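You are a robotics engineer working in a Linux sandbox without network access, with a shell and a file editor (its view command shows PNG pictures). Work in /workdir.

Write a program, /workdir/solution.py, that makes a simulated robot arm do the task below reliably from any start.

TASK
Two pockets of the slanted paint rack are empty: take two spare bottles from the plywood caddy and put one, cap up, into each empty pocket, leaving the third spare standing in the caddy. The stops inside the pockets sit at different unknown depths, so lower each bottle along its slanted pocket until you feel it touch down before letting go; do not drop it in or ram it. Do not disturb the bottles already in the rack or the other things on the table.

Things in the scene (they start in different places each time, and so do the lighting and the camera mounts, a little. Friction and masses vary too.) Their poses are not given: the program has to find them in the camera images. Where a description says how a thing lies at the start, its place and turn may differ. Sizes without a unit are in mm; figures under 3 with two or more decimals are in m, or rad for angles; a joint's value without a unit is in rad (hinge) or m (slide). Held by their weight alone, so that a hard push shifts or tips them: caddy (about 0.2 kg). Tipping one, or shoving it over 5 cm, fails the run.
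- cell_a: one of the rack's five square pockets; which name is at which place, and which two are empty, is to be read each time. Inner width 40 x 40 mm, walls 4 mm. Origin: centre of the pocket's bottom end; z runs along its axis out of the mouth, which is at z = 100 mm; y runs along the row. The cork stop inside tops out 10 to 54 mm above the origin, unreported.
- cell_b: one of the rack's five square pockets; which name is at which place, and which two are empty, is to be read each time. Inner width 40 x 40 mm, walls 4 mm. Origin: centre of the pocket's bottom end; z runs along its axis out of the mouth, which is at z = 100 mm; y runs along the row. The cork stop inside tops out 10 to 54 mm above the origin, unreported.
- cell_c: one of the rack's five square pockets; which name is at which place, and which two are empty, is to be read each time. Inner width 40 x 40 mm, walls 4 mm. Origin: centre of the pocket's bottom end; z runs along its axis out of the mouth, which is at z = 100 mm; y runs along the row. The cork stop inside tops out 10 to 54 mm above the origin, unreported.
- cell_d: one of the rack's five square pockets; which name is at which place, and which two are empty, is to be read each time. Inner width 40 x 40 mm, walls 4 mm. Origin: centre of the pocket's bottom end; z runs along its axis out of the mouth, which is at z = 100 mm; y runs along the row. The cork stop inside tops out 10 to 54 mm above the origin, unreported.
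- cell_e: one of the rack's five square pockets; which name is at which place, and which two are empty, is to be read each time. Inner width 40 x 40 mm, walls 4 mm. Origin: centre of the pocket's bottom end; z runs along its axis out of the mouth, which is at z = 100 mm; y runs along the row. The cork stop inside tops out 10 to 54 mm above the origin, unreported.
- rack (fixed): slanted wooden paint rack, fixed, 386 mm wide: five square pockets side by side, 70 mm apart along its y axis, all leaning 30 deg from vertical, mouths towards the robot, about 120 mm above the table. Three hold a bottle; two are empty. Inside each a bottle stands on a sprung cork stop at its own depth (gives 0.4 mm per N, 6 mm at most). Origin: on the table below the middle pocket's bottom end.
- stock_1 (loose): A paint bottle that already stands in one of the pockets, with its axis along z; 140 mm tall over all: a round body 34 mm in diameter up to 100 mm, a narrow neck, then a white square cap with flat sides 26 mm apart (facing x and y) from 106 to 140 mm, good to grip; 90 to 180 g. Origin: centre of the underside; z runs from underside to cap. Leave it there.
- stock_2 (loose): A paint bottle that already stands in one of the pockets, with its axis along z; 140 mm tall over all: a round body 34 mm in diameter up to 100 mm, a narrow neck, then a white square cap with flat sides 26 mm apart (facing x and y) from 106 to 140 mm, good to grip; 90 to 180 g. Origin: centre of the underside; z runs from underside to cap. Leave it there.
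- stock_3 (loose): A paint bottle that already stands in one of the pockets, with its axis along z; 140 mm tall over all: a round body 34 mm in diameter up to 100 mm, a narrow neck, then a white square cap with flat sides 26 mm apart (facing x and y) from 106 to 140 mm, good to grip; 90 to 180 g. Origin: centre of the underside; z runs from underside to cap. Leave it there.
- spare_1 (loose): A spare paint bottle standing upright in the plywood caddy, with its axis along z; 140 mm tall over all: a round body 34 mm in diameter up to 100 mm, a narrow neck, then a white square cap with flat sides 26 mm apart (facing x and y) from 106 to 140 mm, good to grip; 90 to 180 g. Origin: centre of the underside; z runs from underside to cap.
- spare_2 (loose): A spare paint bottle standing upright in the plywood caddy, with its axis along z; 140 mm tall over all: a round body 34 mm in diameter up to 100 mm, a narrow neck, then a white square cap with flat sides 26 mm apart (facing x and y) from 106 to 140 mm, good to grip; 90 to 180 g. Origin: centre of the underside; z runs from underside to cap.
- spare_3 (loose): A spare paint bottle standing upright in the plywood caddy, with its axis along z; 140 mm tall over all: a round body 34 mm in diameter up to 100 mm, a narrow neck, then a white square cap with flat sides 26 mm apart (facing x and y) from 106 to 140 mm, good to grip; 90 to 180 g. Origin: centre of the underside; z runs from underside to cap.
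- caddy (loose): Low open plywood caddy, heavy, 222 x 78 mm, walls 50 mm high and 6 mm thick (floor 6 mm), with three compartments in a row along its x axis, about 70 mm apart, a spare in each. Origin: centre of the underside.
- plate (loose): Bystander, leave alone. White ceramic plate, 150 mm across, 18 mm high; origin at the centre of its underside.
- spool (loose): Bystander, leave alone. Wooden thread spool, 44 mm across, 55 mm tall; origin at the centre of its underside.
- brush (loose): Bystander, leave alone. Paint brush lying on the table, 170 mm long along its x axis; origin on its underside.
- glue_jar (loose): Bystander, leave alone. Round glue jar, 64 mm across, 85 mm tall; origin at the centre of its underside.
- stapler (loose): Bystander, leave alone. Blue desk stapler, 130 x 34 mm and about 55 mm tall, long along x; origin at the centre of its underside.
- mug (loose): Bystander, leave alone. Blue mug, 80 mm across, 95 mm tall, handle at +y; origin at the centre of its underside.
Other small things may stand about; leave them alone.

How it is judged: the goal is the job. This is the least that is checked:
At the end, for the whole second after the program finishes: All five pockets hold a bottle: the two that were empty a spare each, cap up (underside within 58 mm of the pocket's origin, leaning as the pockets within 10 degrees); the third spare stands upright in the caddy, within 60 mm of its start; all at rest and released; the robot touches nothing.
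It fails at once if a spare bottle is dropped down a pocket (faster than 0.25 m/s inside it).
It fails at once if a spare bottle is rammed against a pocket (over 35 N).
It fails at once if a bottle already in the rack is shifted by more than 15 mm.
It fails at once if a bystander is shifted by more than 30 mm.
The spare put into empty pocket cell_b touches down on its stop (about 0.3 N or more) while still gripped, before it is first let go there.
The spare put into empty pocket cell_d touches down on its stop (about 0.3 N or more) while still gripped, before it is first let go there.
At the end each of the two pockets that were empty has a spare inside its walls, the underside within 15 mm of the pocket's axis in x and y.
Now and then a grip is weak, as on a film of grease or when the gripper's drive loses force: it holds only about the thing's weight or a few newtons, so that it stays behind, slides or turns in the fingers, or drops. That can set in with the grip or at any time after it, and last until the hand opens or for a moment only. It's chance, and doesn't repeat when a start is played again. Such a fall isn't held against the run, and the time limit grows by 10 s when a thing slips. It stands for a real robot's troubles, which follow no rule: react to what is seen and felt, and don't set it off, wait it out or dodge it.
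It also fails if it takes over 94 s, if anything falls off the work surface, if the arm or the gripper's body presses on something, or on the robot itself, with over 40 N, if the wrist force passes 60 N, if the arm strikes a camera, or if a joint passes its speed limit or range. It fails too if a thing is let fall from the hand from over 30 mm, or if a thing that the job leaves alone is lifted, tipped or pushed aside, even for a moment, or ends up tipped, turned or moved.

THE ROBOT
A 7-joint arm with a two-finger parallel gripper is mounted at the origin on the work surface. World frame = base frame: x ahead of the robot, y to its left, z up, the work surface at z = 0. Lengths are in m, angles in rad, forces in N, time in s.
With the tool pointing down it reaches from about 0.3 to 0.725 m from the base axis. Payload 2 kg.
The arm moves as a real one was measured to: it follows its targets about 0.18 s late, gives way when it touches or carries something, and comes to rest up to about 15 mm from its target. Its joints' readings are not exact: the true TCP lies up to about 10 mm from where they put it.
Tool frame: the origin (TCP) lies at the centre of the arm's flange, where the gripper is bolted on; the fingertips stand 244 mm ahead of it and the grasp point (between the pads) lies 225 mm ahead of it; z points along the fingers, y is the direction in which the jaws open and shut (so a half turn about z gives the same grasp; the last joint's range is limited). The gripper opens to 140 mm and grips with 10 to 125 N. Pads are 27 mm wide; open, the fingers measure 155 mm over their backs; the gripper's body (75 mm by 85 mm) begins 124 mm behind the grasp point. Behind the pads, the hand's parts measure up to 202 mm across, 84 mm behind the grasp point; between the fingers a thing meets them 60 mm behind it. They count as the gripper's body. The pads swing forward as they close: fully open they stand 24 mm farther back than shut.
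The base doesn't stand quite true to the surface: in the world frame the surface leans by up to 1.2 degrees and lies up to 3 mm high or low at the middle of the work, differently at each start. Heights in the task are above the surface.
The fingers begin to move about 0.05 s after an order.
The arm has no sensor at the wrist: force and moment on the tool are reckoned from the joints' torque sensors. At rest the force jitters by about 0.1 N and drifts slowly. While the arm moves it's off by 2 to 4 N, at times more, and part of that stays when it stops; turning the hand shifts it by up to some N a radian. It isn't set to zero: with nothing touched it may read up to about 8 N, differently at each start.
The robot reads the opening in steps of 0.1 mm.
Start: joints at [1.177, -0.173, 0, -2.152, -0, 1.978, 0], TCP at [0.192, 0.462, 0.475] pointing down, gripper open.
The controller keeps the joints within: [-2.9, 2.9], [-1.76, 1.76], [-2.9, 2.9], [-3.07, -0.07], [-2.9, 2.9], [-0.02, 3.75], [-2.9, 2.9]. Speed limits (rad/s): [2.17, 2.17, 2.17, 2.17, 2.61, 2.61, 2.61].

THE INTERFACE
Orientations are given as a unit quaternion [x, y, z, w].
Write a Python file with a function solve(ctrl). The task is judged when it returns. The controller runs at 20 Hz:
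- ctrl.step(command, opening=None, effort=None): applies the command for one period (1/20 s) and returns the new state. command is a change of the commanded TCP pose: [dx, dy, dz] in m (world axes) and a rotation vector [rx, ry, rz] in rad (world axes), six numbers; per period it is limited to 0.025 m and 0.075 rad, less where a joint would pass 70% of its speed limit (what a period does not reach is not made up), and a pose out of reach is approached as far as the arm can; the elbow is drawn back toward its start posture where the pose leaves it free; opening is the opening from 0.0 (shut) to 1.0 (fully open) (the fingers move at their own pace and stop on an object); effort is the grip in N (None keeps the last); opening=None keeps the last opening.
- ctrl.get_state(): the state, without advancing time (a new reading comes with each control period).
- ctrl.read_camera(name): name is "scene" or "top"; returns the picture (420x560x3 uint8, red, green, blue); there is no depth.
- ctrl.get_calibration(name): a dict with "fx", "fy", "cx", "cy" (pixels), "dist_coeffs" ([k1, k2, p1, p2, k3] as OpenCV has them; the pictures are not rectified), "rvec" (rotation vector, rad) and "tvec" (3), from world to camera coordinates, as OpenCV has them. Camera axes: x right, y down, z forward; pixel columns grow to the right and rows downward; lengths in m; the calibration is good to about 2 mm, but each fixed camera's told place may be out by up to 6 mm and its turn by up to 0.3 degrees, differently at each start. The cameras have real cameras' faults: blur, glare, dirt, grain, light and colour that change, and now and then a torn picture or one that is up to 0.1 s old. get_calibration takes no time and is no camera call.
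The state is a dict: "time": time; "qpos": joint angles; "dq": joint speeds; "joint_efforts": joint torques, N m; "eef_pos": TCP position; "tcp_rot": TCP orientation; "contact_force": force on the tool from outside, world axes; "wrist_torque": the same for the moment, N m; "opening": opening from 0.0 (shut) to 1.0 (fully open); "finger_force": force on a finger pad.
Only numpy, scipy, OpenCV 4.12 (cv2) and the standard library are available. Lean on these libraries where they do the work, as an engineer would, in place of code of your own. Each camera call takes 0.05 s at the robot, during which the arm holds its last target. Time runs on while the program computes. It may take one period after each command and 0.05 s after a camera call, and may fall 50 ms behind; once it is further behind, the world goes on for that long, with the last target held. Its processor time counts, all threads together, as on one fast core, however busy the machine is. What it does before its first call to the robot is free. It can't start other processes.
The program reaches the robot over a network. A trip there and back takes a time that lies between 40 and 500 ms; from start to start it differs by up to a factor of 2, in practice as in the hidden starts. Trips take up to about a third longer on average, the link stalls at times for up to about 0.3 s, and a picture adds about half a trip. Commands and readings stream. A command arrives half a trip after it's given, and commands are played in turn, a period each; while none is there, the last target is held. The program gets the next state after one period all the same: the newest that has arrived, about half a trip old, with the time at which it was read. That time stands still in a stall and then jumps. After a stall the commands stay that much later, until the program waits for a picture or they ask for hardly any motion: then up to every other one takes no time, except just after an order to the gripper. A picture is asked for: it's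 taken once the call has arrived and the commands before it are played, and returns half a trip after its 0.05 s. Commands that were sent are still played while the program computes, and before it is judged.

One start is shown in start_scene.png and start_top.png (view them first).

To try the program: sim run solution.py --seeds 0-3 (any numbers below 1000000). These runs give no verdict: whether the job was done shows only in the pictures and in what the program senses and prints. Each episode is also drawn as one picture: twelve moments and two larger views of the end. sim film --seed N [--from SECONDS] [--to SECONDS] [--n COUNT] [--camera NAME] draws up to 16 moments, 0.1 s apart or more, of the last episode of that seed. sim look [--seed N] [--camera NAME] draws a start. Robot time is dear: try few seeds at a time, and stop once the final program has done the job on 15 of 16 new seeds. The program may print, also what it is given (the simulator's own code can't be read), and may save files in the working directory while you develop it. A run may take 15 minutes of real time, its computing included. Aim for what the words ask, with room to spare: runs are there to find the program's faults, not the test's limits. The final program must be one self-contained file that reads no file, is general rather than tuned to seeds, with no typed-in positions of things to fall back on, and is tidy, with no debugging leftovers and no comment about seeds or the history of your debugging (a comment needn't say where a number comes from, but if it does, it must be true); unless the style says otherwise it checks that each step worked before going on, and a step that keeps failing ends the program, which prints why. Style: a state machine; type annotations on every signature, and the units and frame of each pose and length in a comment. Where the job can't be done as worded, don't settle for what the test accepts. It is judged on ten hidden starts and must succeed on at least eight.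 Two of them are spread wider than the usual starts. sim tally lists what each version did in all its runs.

View /workdir/start_scene.png

View /workdir/start_top.png

```bash
cd /workdir; ls -la; sim --help; nproc; python3 -V; python3 -c "import matplotlib; print(matplotlib.__version__)"
```

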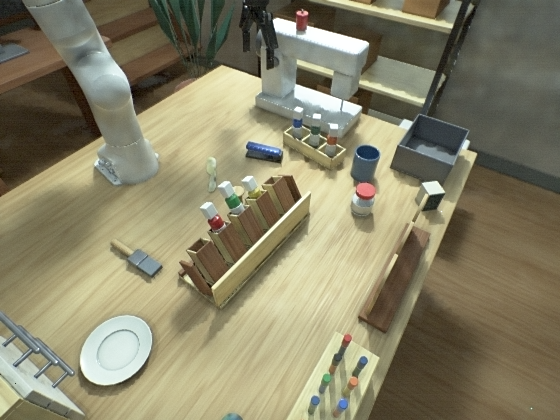

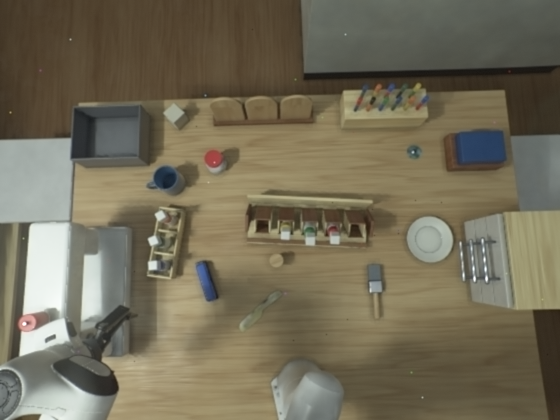

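```text
total 604
drwxr-xr-x  3 agent agent   4096 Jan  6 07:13 .
drwxr-xr-x 23 root  root    4096 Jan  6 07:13 ..
drwxr-xr-x  2 agent agent   4096 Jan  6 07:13 pics
-rw-r--r--  1 agent agent 369436 Jan  1  1970 start_scene.png
-rw-r--r--  1 agent agent 231433 Jan  1  1970 start_top.png
usage: sim [-h] {run,look,film,tally} ...

positional arguments:
  {run,look,film,tally}

options:
  -h, --help            show this help message and exit
4
Python 3.13.15
Traceback (most recent call last):
  File "<string>", line 1, in <module>
    import matplotlib; print(matplotlib.__version__)
    ^^^^^^^^^^^^^^^^^
ModuleNotFoundError: No module named 'matplotlib'
```

```bash
cd /workdir; for c in run look film tally; do sim $c --help; done; ls pics; pip list 2>/dev/null; sim tally
```

```bash
cd /workdir; python3 -c "
import cv2
a=cv2.imread('start_scene.png');b=cv2.imread('start_top.png')
cv2.imwrite('/tmp/a.png',cv2.resize(a[90:320,160:380],None,fx=5,fy=5,interpolation=cv2.INTER_CUBIC))
cv2.imwrite('/tmp/b.png',cv2.resize(b[170:300,130:390],None,fx=5,fy=5,interpolation=cv2.INTER_CUBIC))
"
```

View /tmp/a.png

View /tmp/b.png

```text
usage: sim run [-h] [--seeds SEEDS] [--film] program

positional arguments:
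  program

options:
  -h, --help     show this help message and exit
  --seeds SEEDS
  --film
usage: sim look [-h] [--seed SEED] [--camera CAMERA]

options:
  -h, --help       show this help message and exit
  --seed SEED
  --camera CAMERA
usage: sim film [-h] [--seed SEED] [--from START] [--to STOP] [--n N]
                [--camera CAMERA]

options:
  -h, --help       show this help message and exit
  --seed SEED
  --from START
  --to STOP
  --n N
  --camera CAMERA
usage: sim tally [-h] [program]

positional arguments:
  program

options:
  -h, --help  show this help message and exit
no runs yet
```

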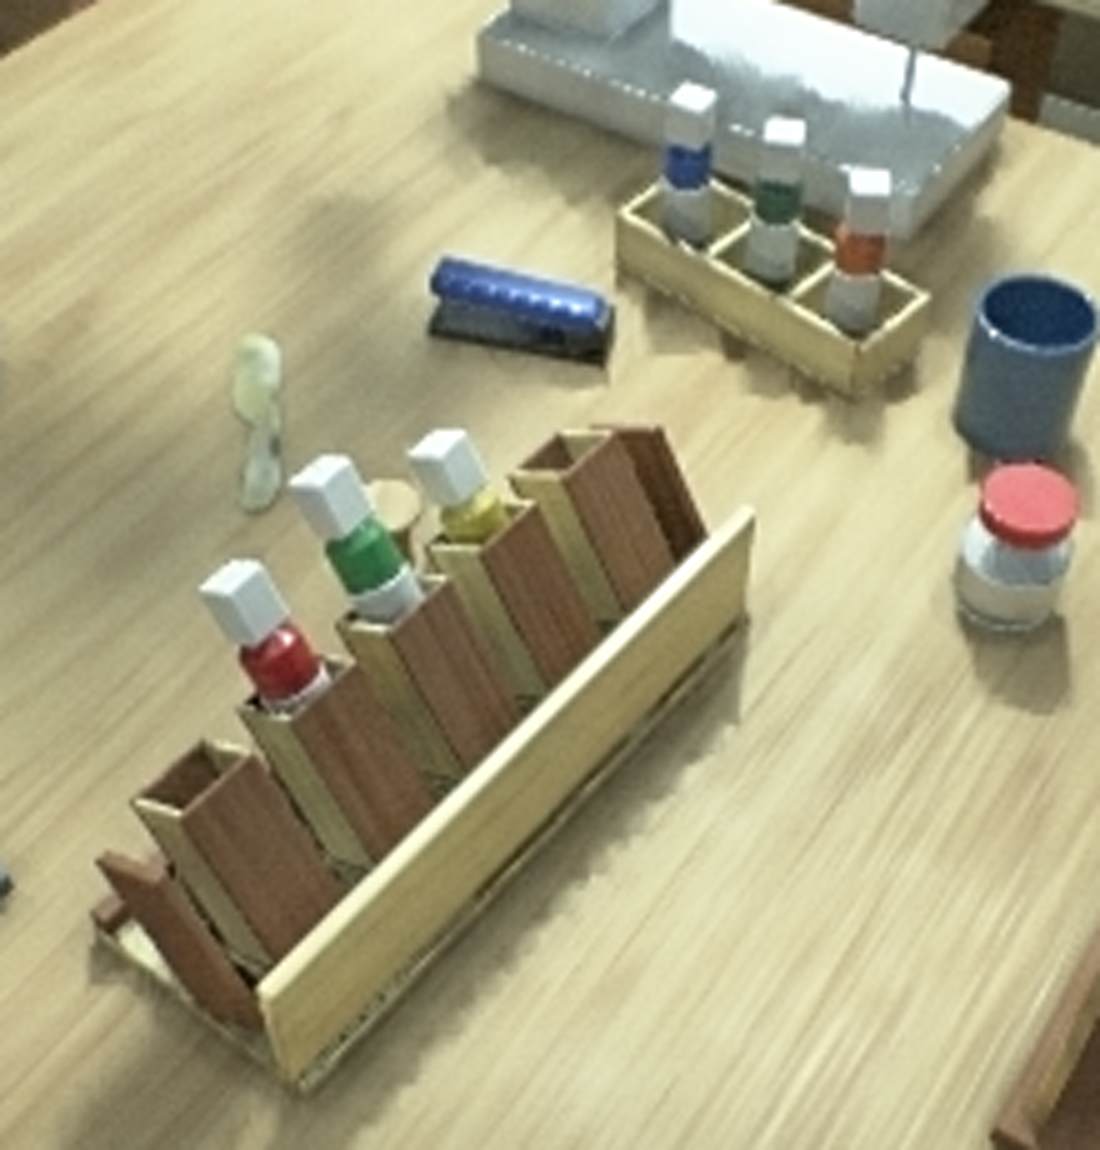

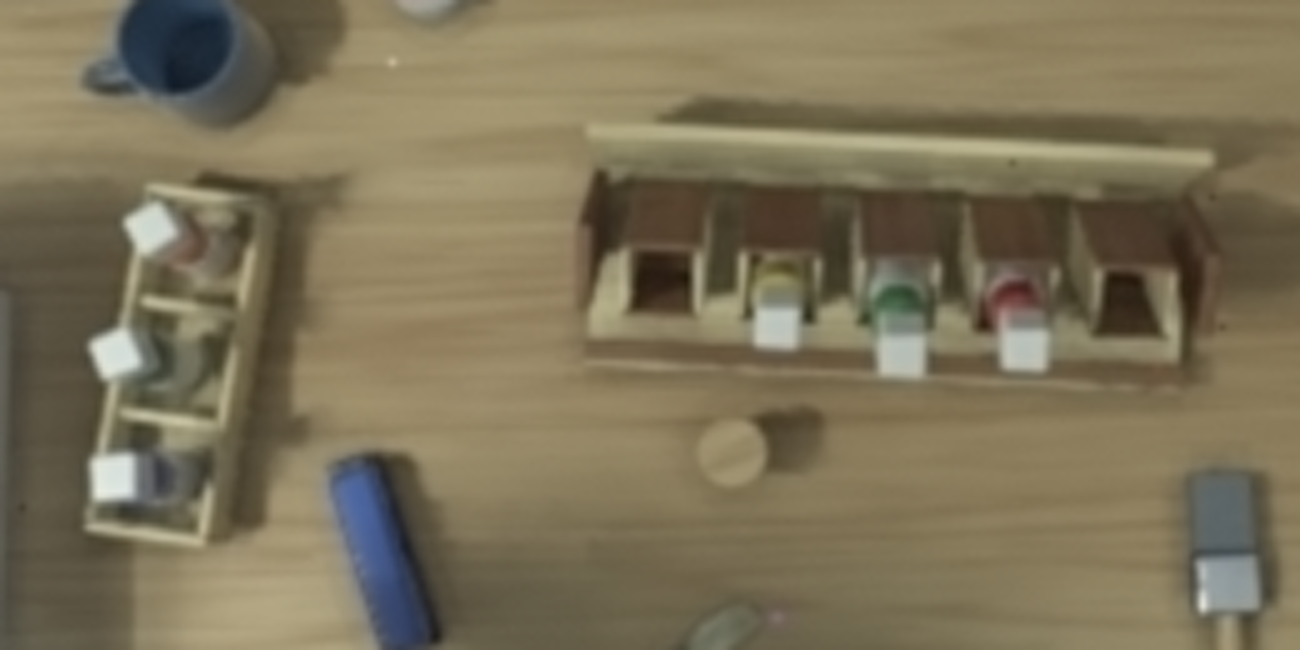

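```bash
cd /workdir; time sim look --seed 1; sim look --seed 1 --camera top; ls -la pics
```

```text
picture: /workdir/pics/look_1.png
picture: /workdir/pics/look_2.png
total 560
drwxr-xr-x 2 agent agent   4096 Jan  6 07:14 .
drwxr-xr-x 3 agent agent   4096 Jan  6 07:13 ..
-rw-r--r-- 1 agent agent 325689 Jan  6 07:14 look_1.png
-rw-r--r-- 1 agent agent 235994 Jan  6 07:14 look_2.png

real	0m2.438s
user	0m0.023s
sys	0m0.004s
```

```bash
cd /workdir; mkdir -p looks; for s in $(seq 0 11); do for c in scene top; do f=$(sim look --seed $s --camera $c | awk '{print $2}'); mv $f looks/${s}_$c.png; done; done; python3 -c "
import cv2,numpy as np
for c in ['scene','top']:
  im=[cv2.imread(f'looks/{s}_{c}.png') for s in range(12)]
  print(im[0].shape)
  cv2.imwrite(f'/tmp/{c}.png',np.vstack([np.hstack(im[i:i+3]) for i in range(0,12,3)]))
"
```

View /tmp/scene.png

View /tmp/top.png

```text
(420, 560, 3)
(420, 560, 3)
```

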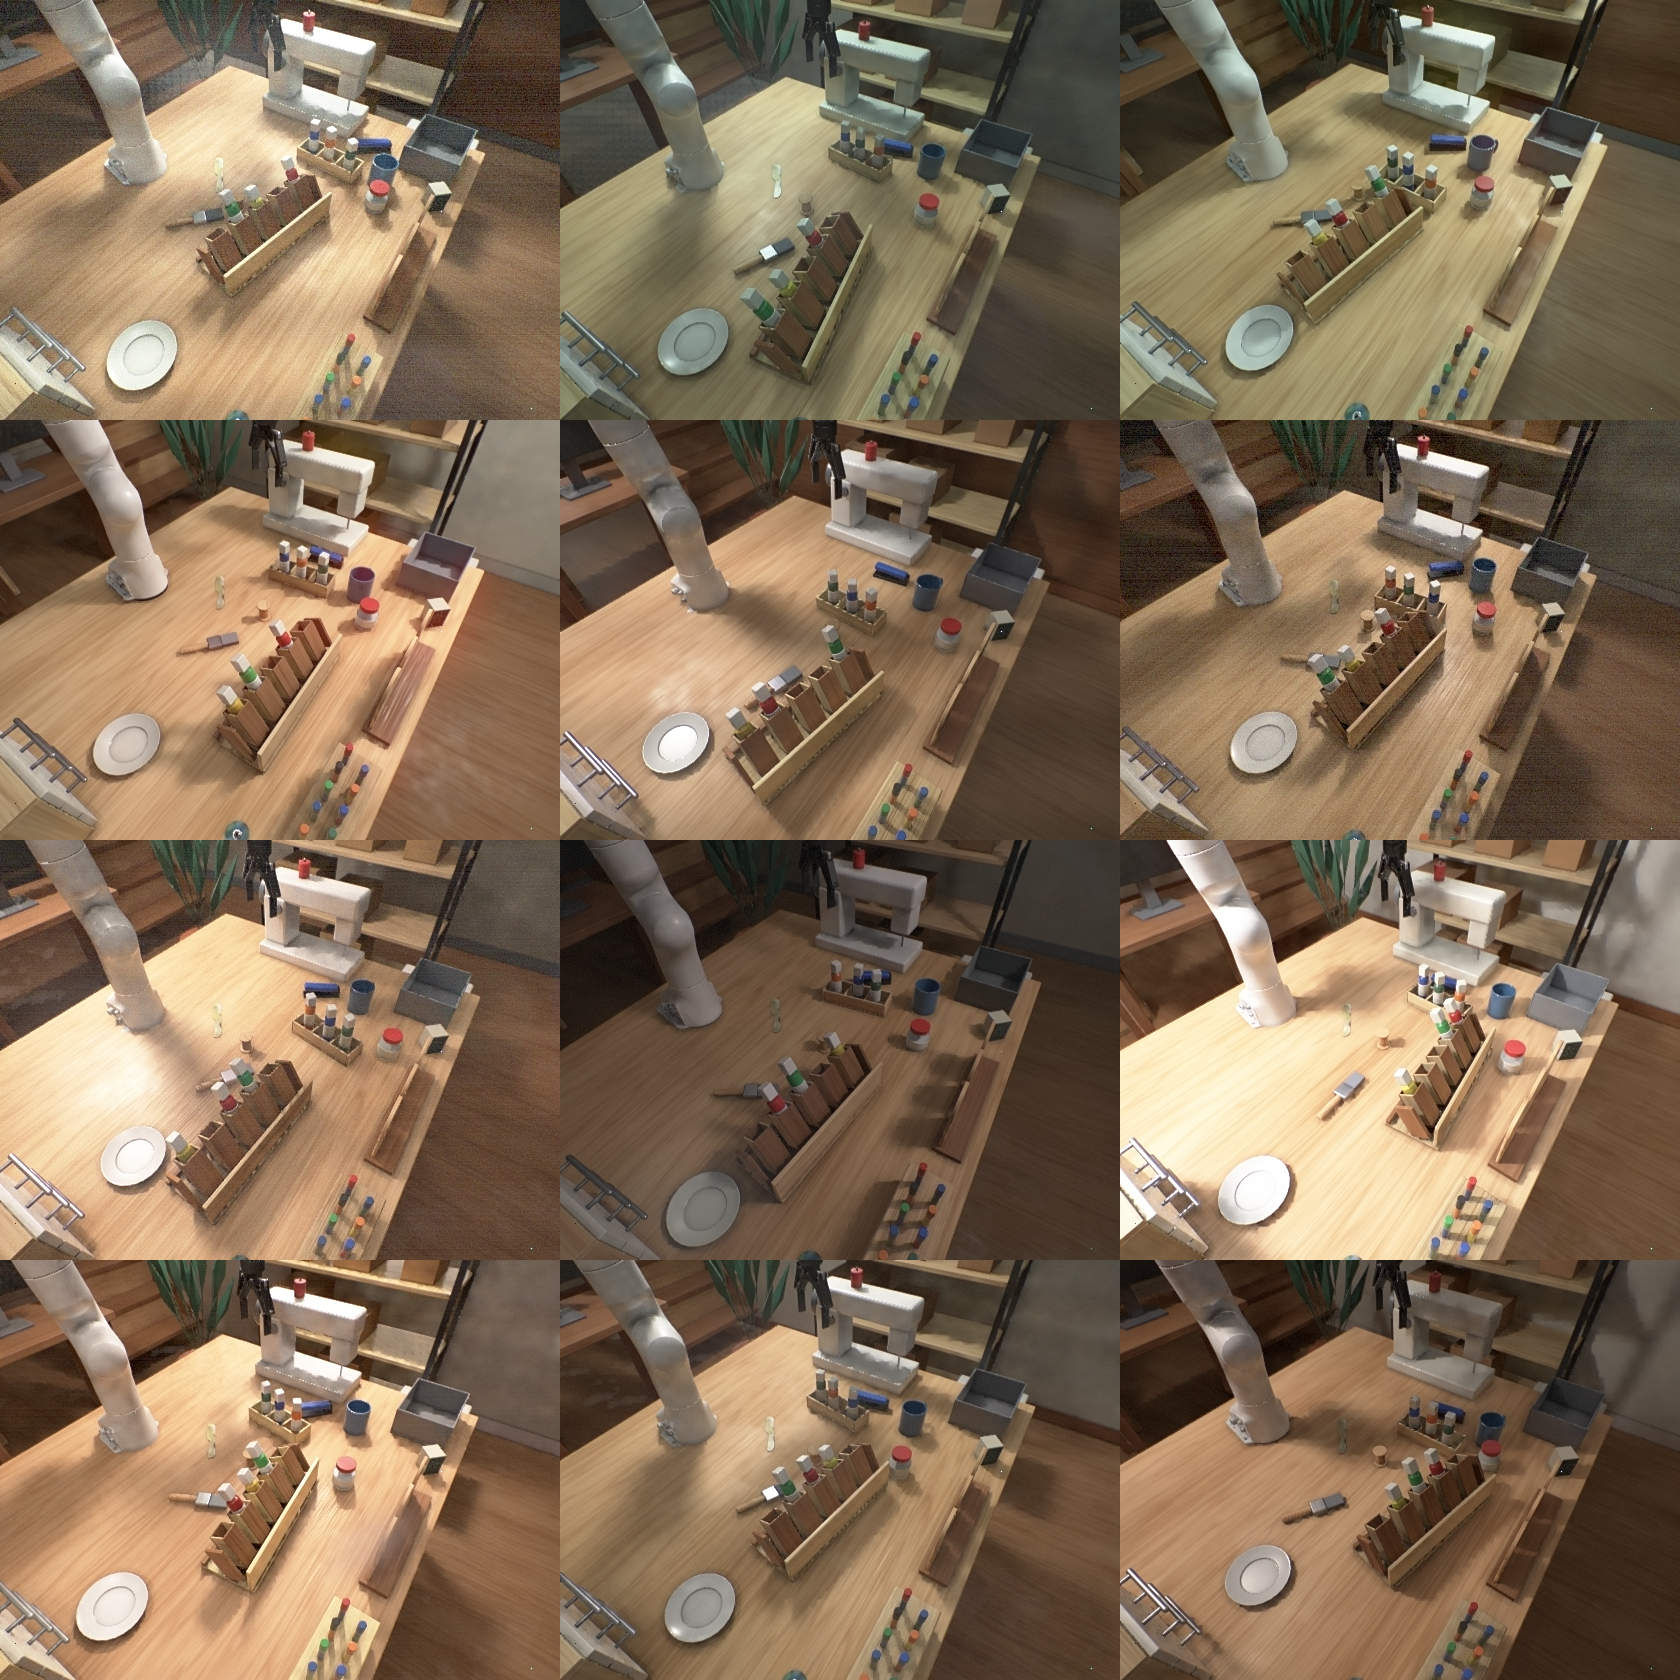

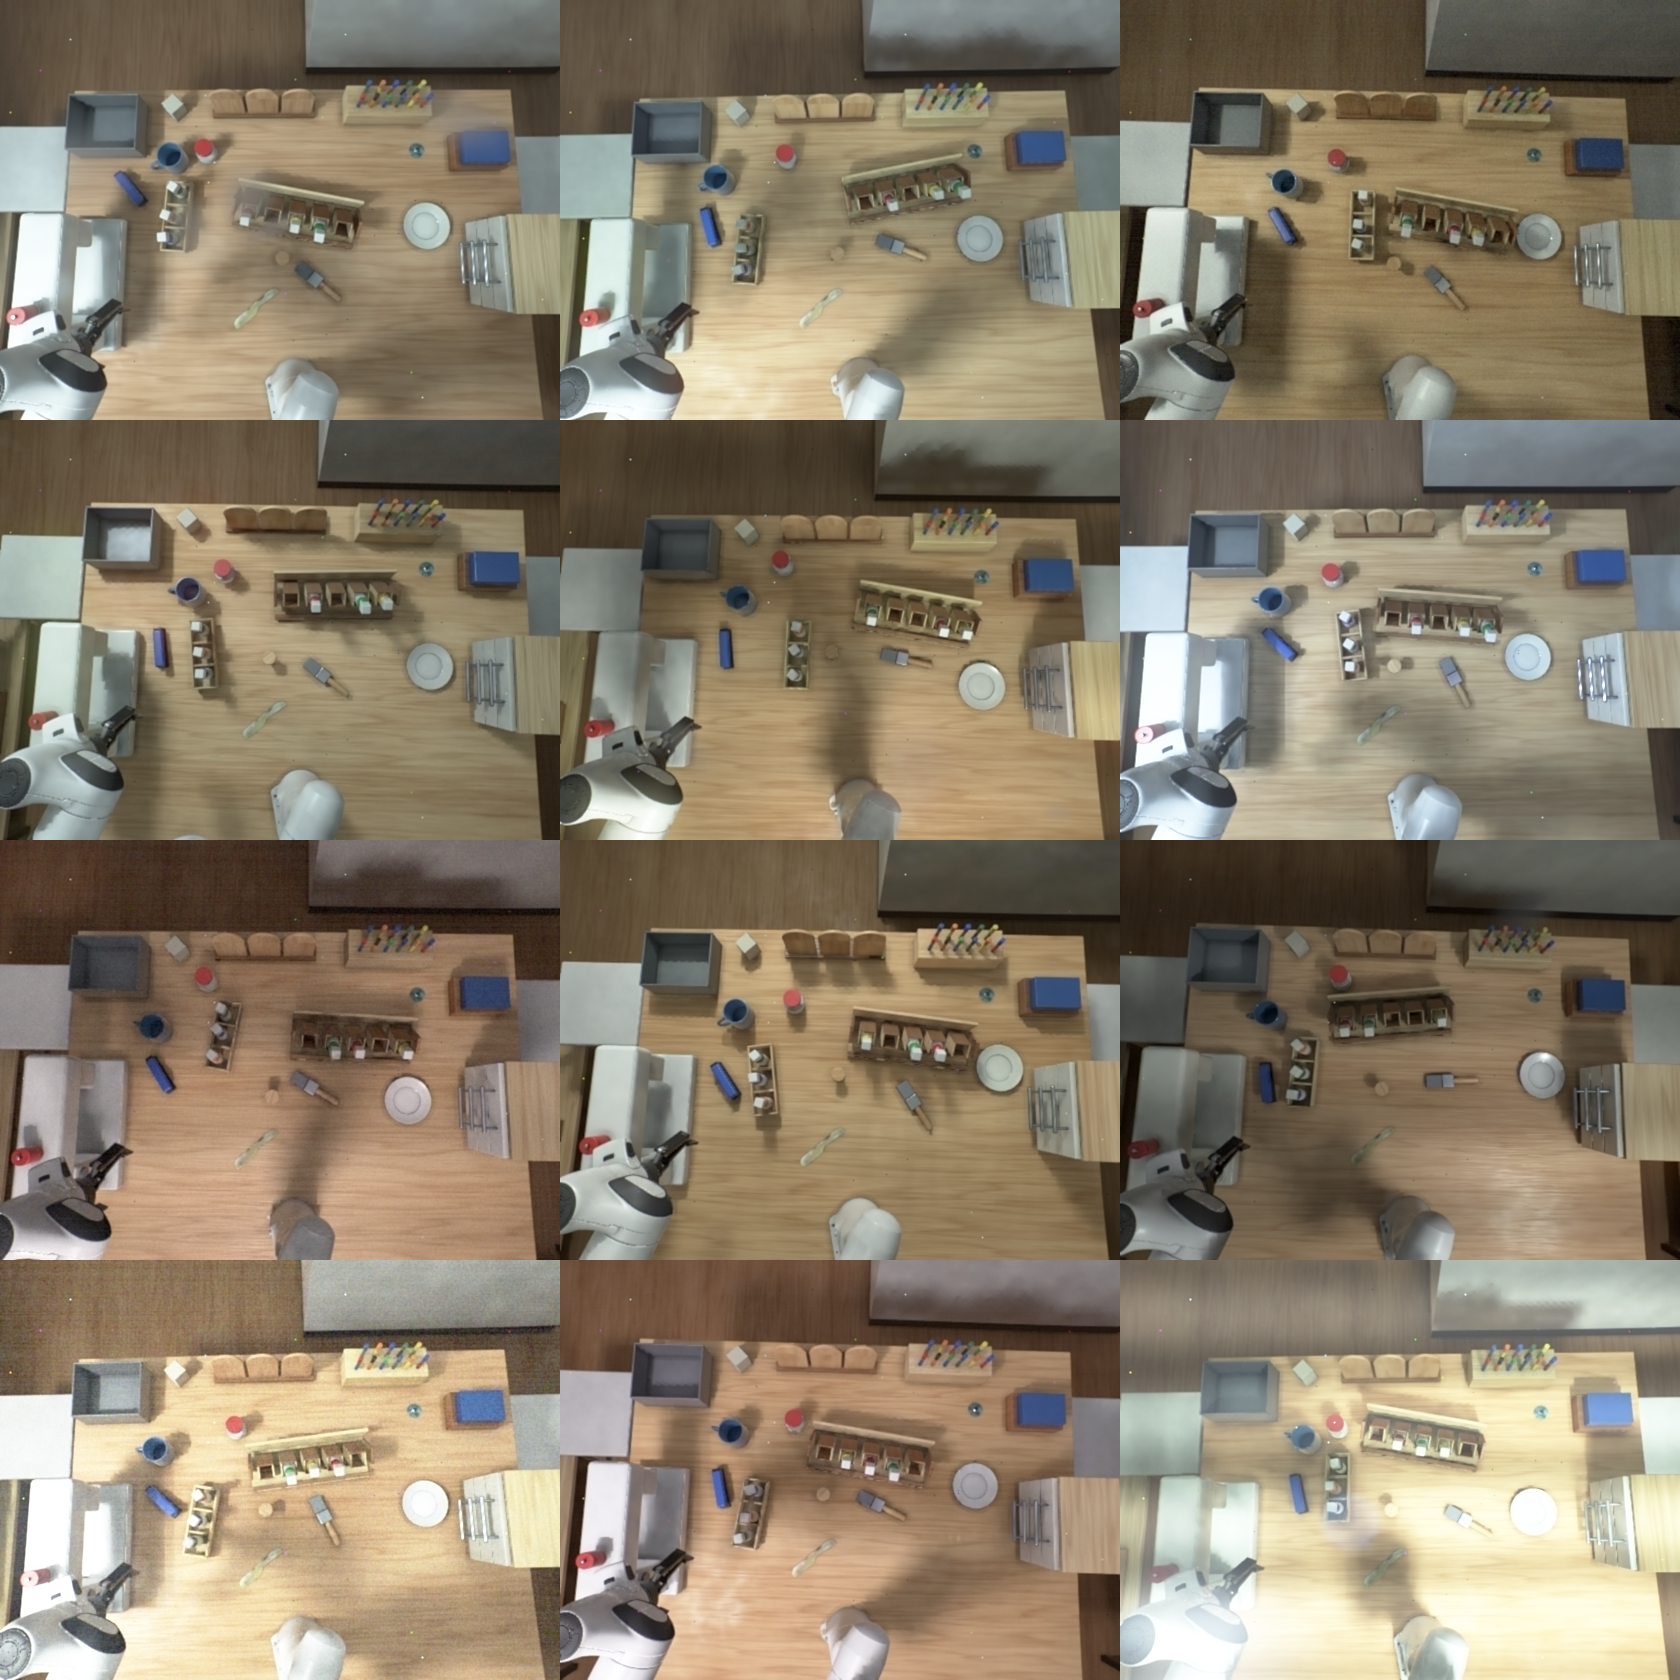

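```bash
cd /workdir; mkdir -p data dev; cat > dev/grab.py <<'E'
import numpy as np, pickle, time, os
def solve(ctrl):
    d={'cal':{n:ctrl.get_calibration(n) for n in('scene','top')},'img':{'scene':[],'top':[]}}
    ts=[ctrl.get_state()['time']]
    for i in range(4):
        for n in('scene','top'):
            d['img'][n].append(ctrl.read_camera(n)); ts.append(ctrl.get_state()['time'])
    d['st']=ctrl.get_state()
    k=len([f for f in os.listdir('/workdir/data') if f.startswith('g')])
    fn=f'/workdir/data/g_{time.time():.3f}.pkl'
    pickle.dump(d,open(fn,'wb'))
    print(fn,np.round(ts,3)); print(d['cal']); print(d['st'])
E
time sim run dev/grab.py --seeds 0-1
```

```text
seed 0: ran (2.58 s)
  peaks (forces smoothed over 0.04 s; joint_speed as a share of its limit): {'wrist_N': 0.04, 'joint_speed': 0.0}
  printed:
    /workdir/data/g_1799219745.382.pkl [0.    0.125 0.267 0.458 0.608 0.767 0.925 1.083 1.242]
    {'scene': {'fx': 338.4675, 'fy': 337.91625, 'cx': 280.66375, 'cy': 210.34, 'dist_coeffs': array([0., 0., 0., 0., 0.]), 'rvec': array([ 2.32152243,  0.70833198, -0.26288465]), 'tvec': array([-0.46368619, -0.13291489,  1.17109635])}, 'top': {'fx': 372.64500000000004, 'fy': 372.64500000000004, 'cx': 279.5, 'cy': 209.5, 'dist_coeffs': array([-0.05,  0.06,  0.  ,  0.  ,  0.  ]), 'rvec': array([ 2.13970622, -2.15677178,  0.13433613]), 'tvec': array([0.05208088, 0.53320733, 1.14222957])}}
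    {'time': 1.2417, 'qpos': array([ 1.17700915e+00, -1.74067679e-01, -6.73117417e-06, -2.15066224e+00,
            1.77960605e-05,  1.97809842e+00,  5.73507232e-06]), 'dq': array([ 0.00018622,  0.0020773 , -0.00067943, -0.00167004,  0.00031573,
           -0.00113111,  0.00047293]), 'joint_efforts': array([ 7.04056154e-01, -2.75228087e+01,  4.45812335e-01,  2.46414155e+01,
            1.07618508e+00,  2.16769886e+00, -1.14006378e-02]), 'eef_pos': array([0.19187232, 0.46179274, 0.47589448]), 'tcp_rot': array([ 8.31776897e-01,  5.55109564e-01,  6.20573849e-04, -4.24692099e-04]), 'contact_force': array([ 2.16264023,  1.86567154, -3.89872793]), 'wrist_torque': array([ 0.19604333, -0.5376695 , -0.14172703]), 'finger_force': 0.0, 'opening': 1.0}
seed 1: ran (2.48 s)
  peaks (forces smoothed over 0.04 s; joint_speed as a share of its limit): {'wrist_N': 0.03, 'joint_speed': 0.0}
  printed:
    /workdir/data/g_1799219745.686.pkl [0.    0.108 0.267 0.408 0.558 0.7   0.85  1.    1.15 ]
    {'scene': {'fx': 338.4675, 'fy': 337.91625, 'cx': 280.66375, 'cy': 210.34, 'dist_coeffs': array([0., 0., 0., 0., 0.]), 'rvec': array([ 2.28891882,  0.67153346, -0.28448138]), 'tvec': array([-0.47295826, -0.11323241,  1.15898251])}, 'top': {'fx': 372.64500000000004, 'fy': 372.64500000000004, 'cx': 279.5, 'cy': 209.5, 'dist_coeffs': array([-0.05,  0.06,  0.  ,  0.  ,  0.  ]), 'rvec': array([ 2.13384386, -2.17734143,  0.13548542]), 'tvec': array([0.07379246, 0.52898605, 1.16683445])}}
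    {'time': 1.15, 'qpos': array([ 1.17700082e+00, -1.74076834e-01,  1.47933500e-05, -2.15064913e+00,
            6.60112347e-06,  1.97810124e+00,  1.50781821e-05]), 'dq': array([ 0.00072506, -0.00144413, -0.00025722, -0.00059978,  0.00067167,
            0.00067785,  0.00101257]), 'joint_efforts': array([ 2.51105612e-01, -2.53293044e+01,  2.43469036e-02,  2.49452676e+01,
            6.52728224e-01,  3.11937445e+00, -1.84416177e-02]), 'eef_pos': array([0.19186707, 0.46179643, 0.47590551]), 'tcp_rot': array([ 8.31774680e-01,  5.55112869e-01,  6.34890007e-04, -4.25834780e-04]), 'contact_force': array([-0.2445589 , -3.16924465, -1.03161017]), 'wrist_torque': array([-0.150189  ,  0.06443816, -0.14944496]), 'finger_force': 0.0, 'opening': 1.0}
2 run

real	0m5.665s
user	0m0.024s
sys	0m0.009s
```

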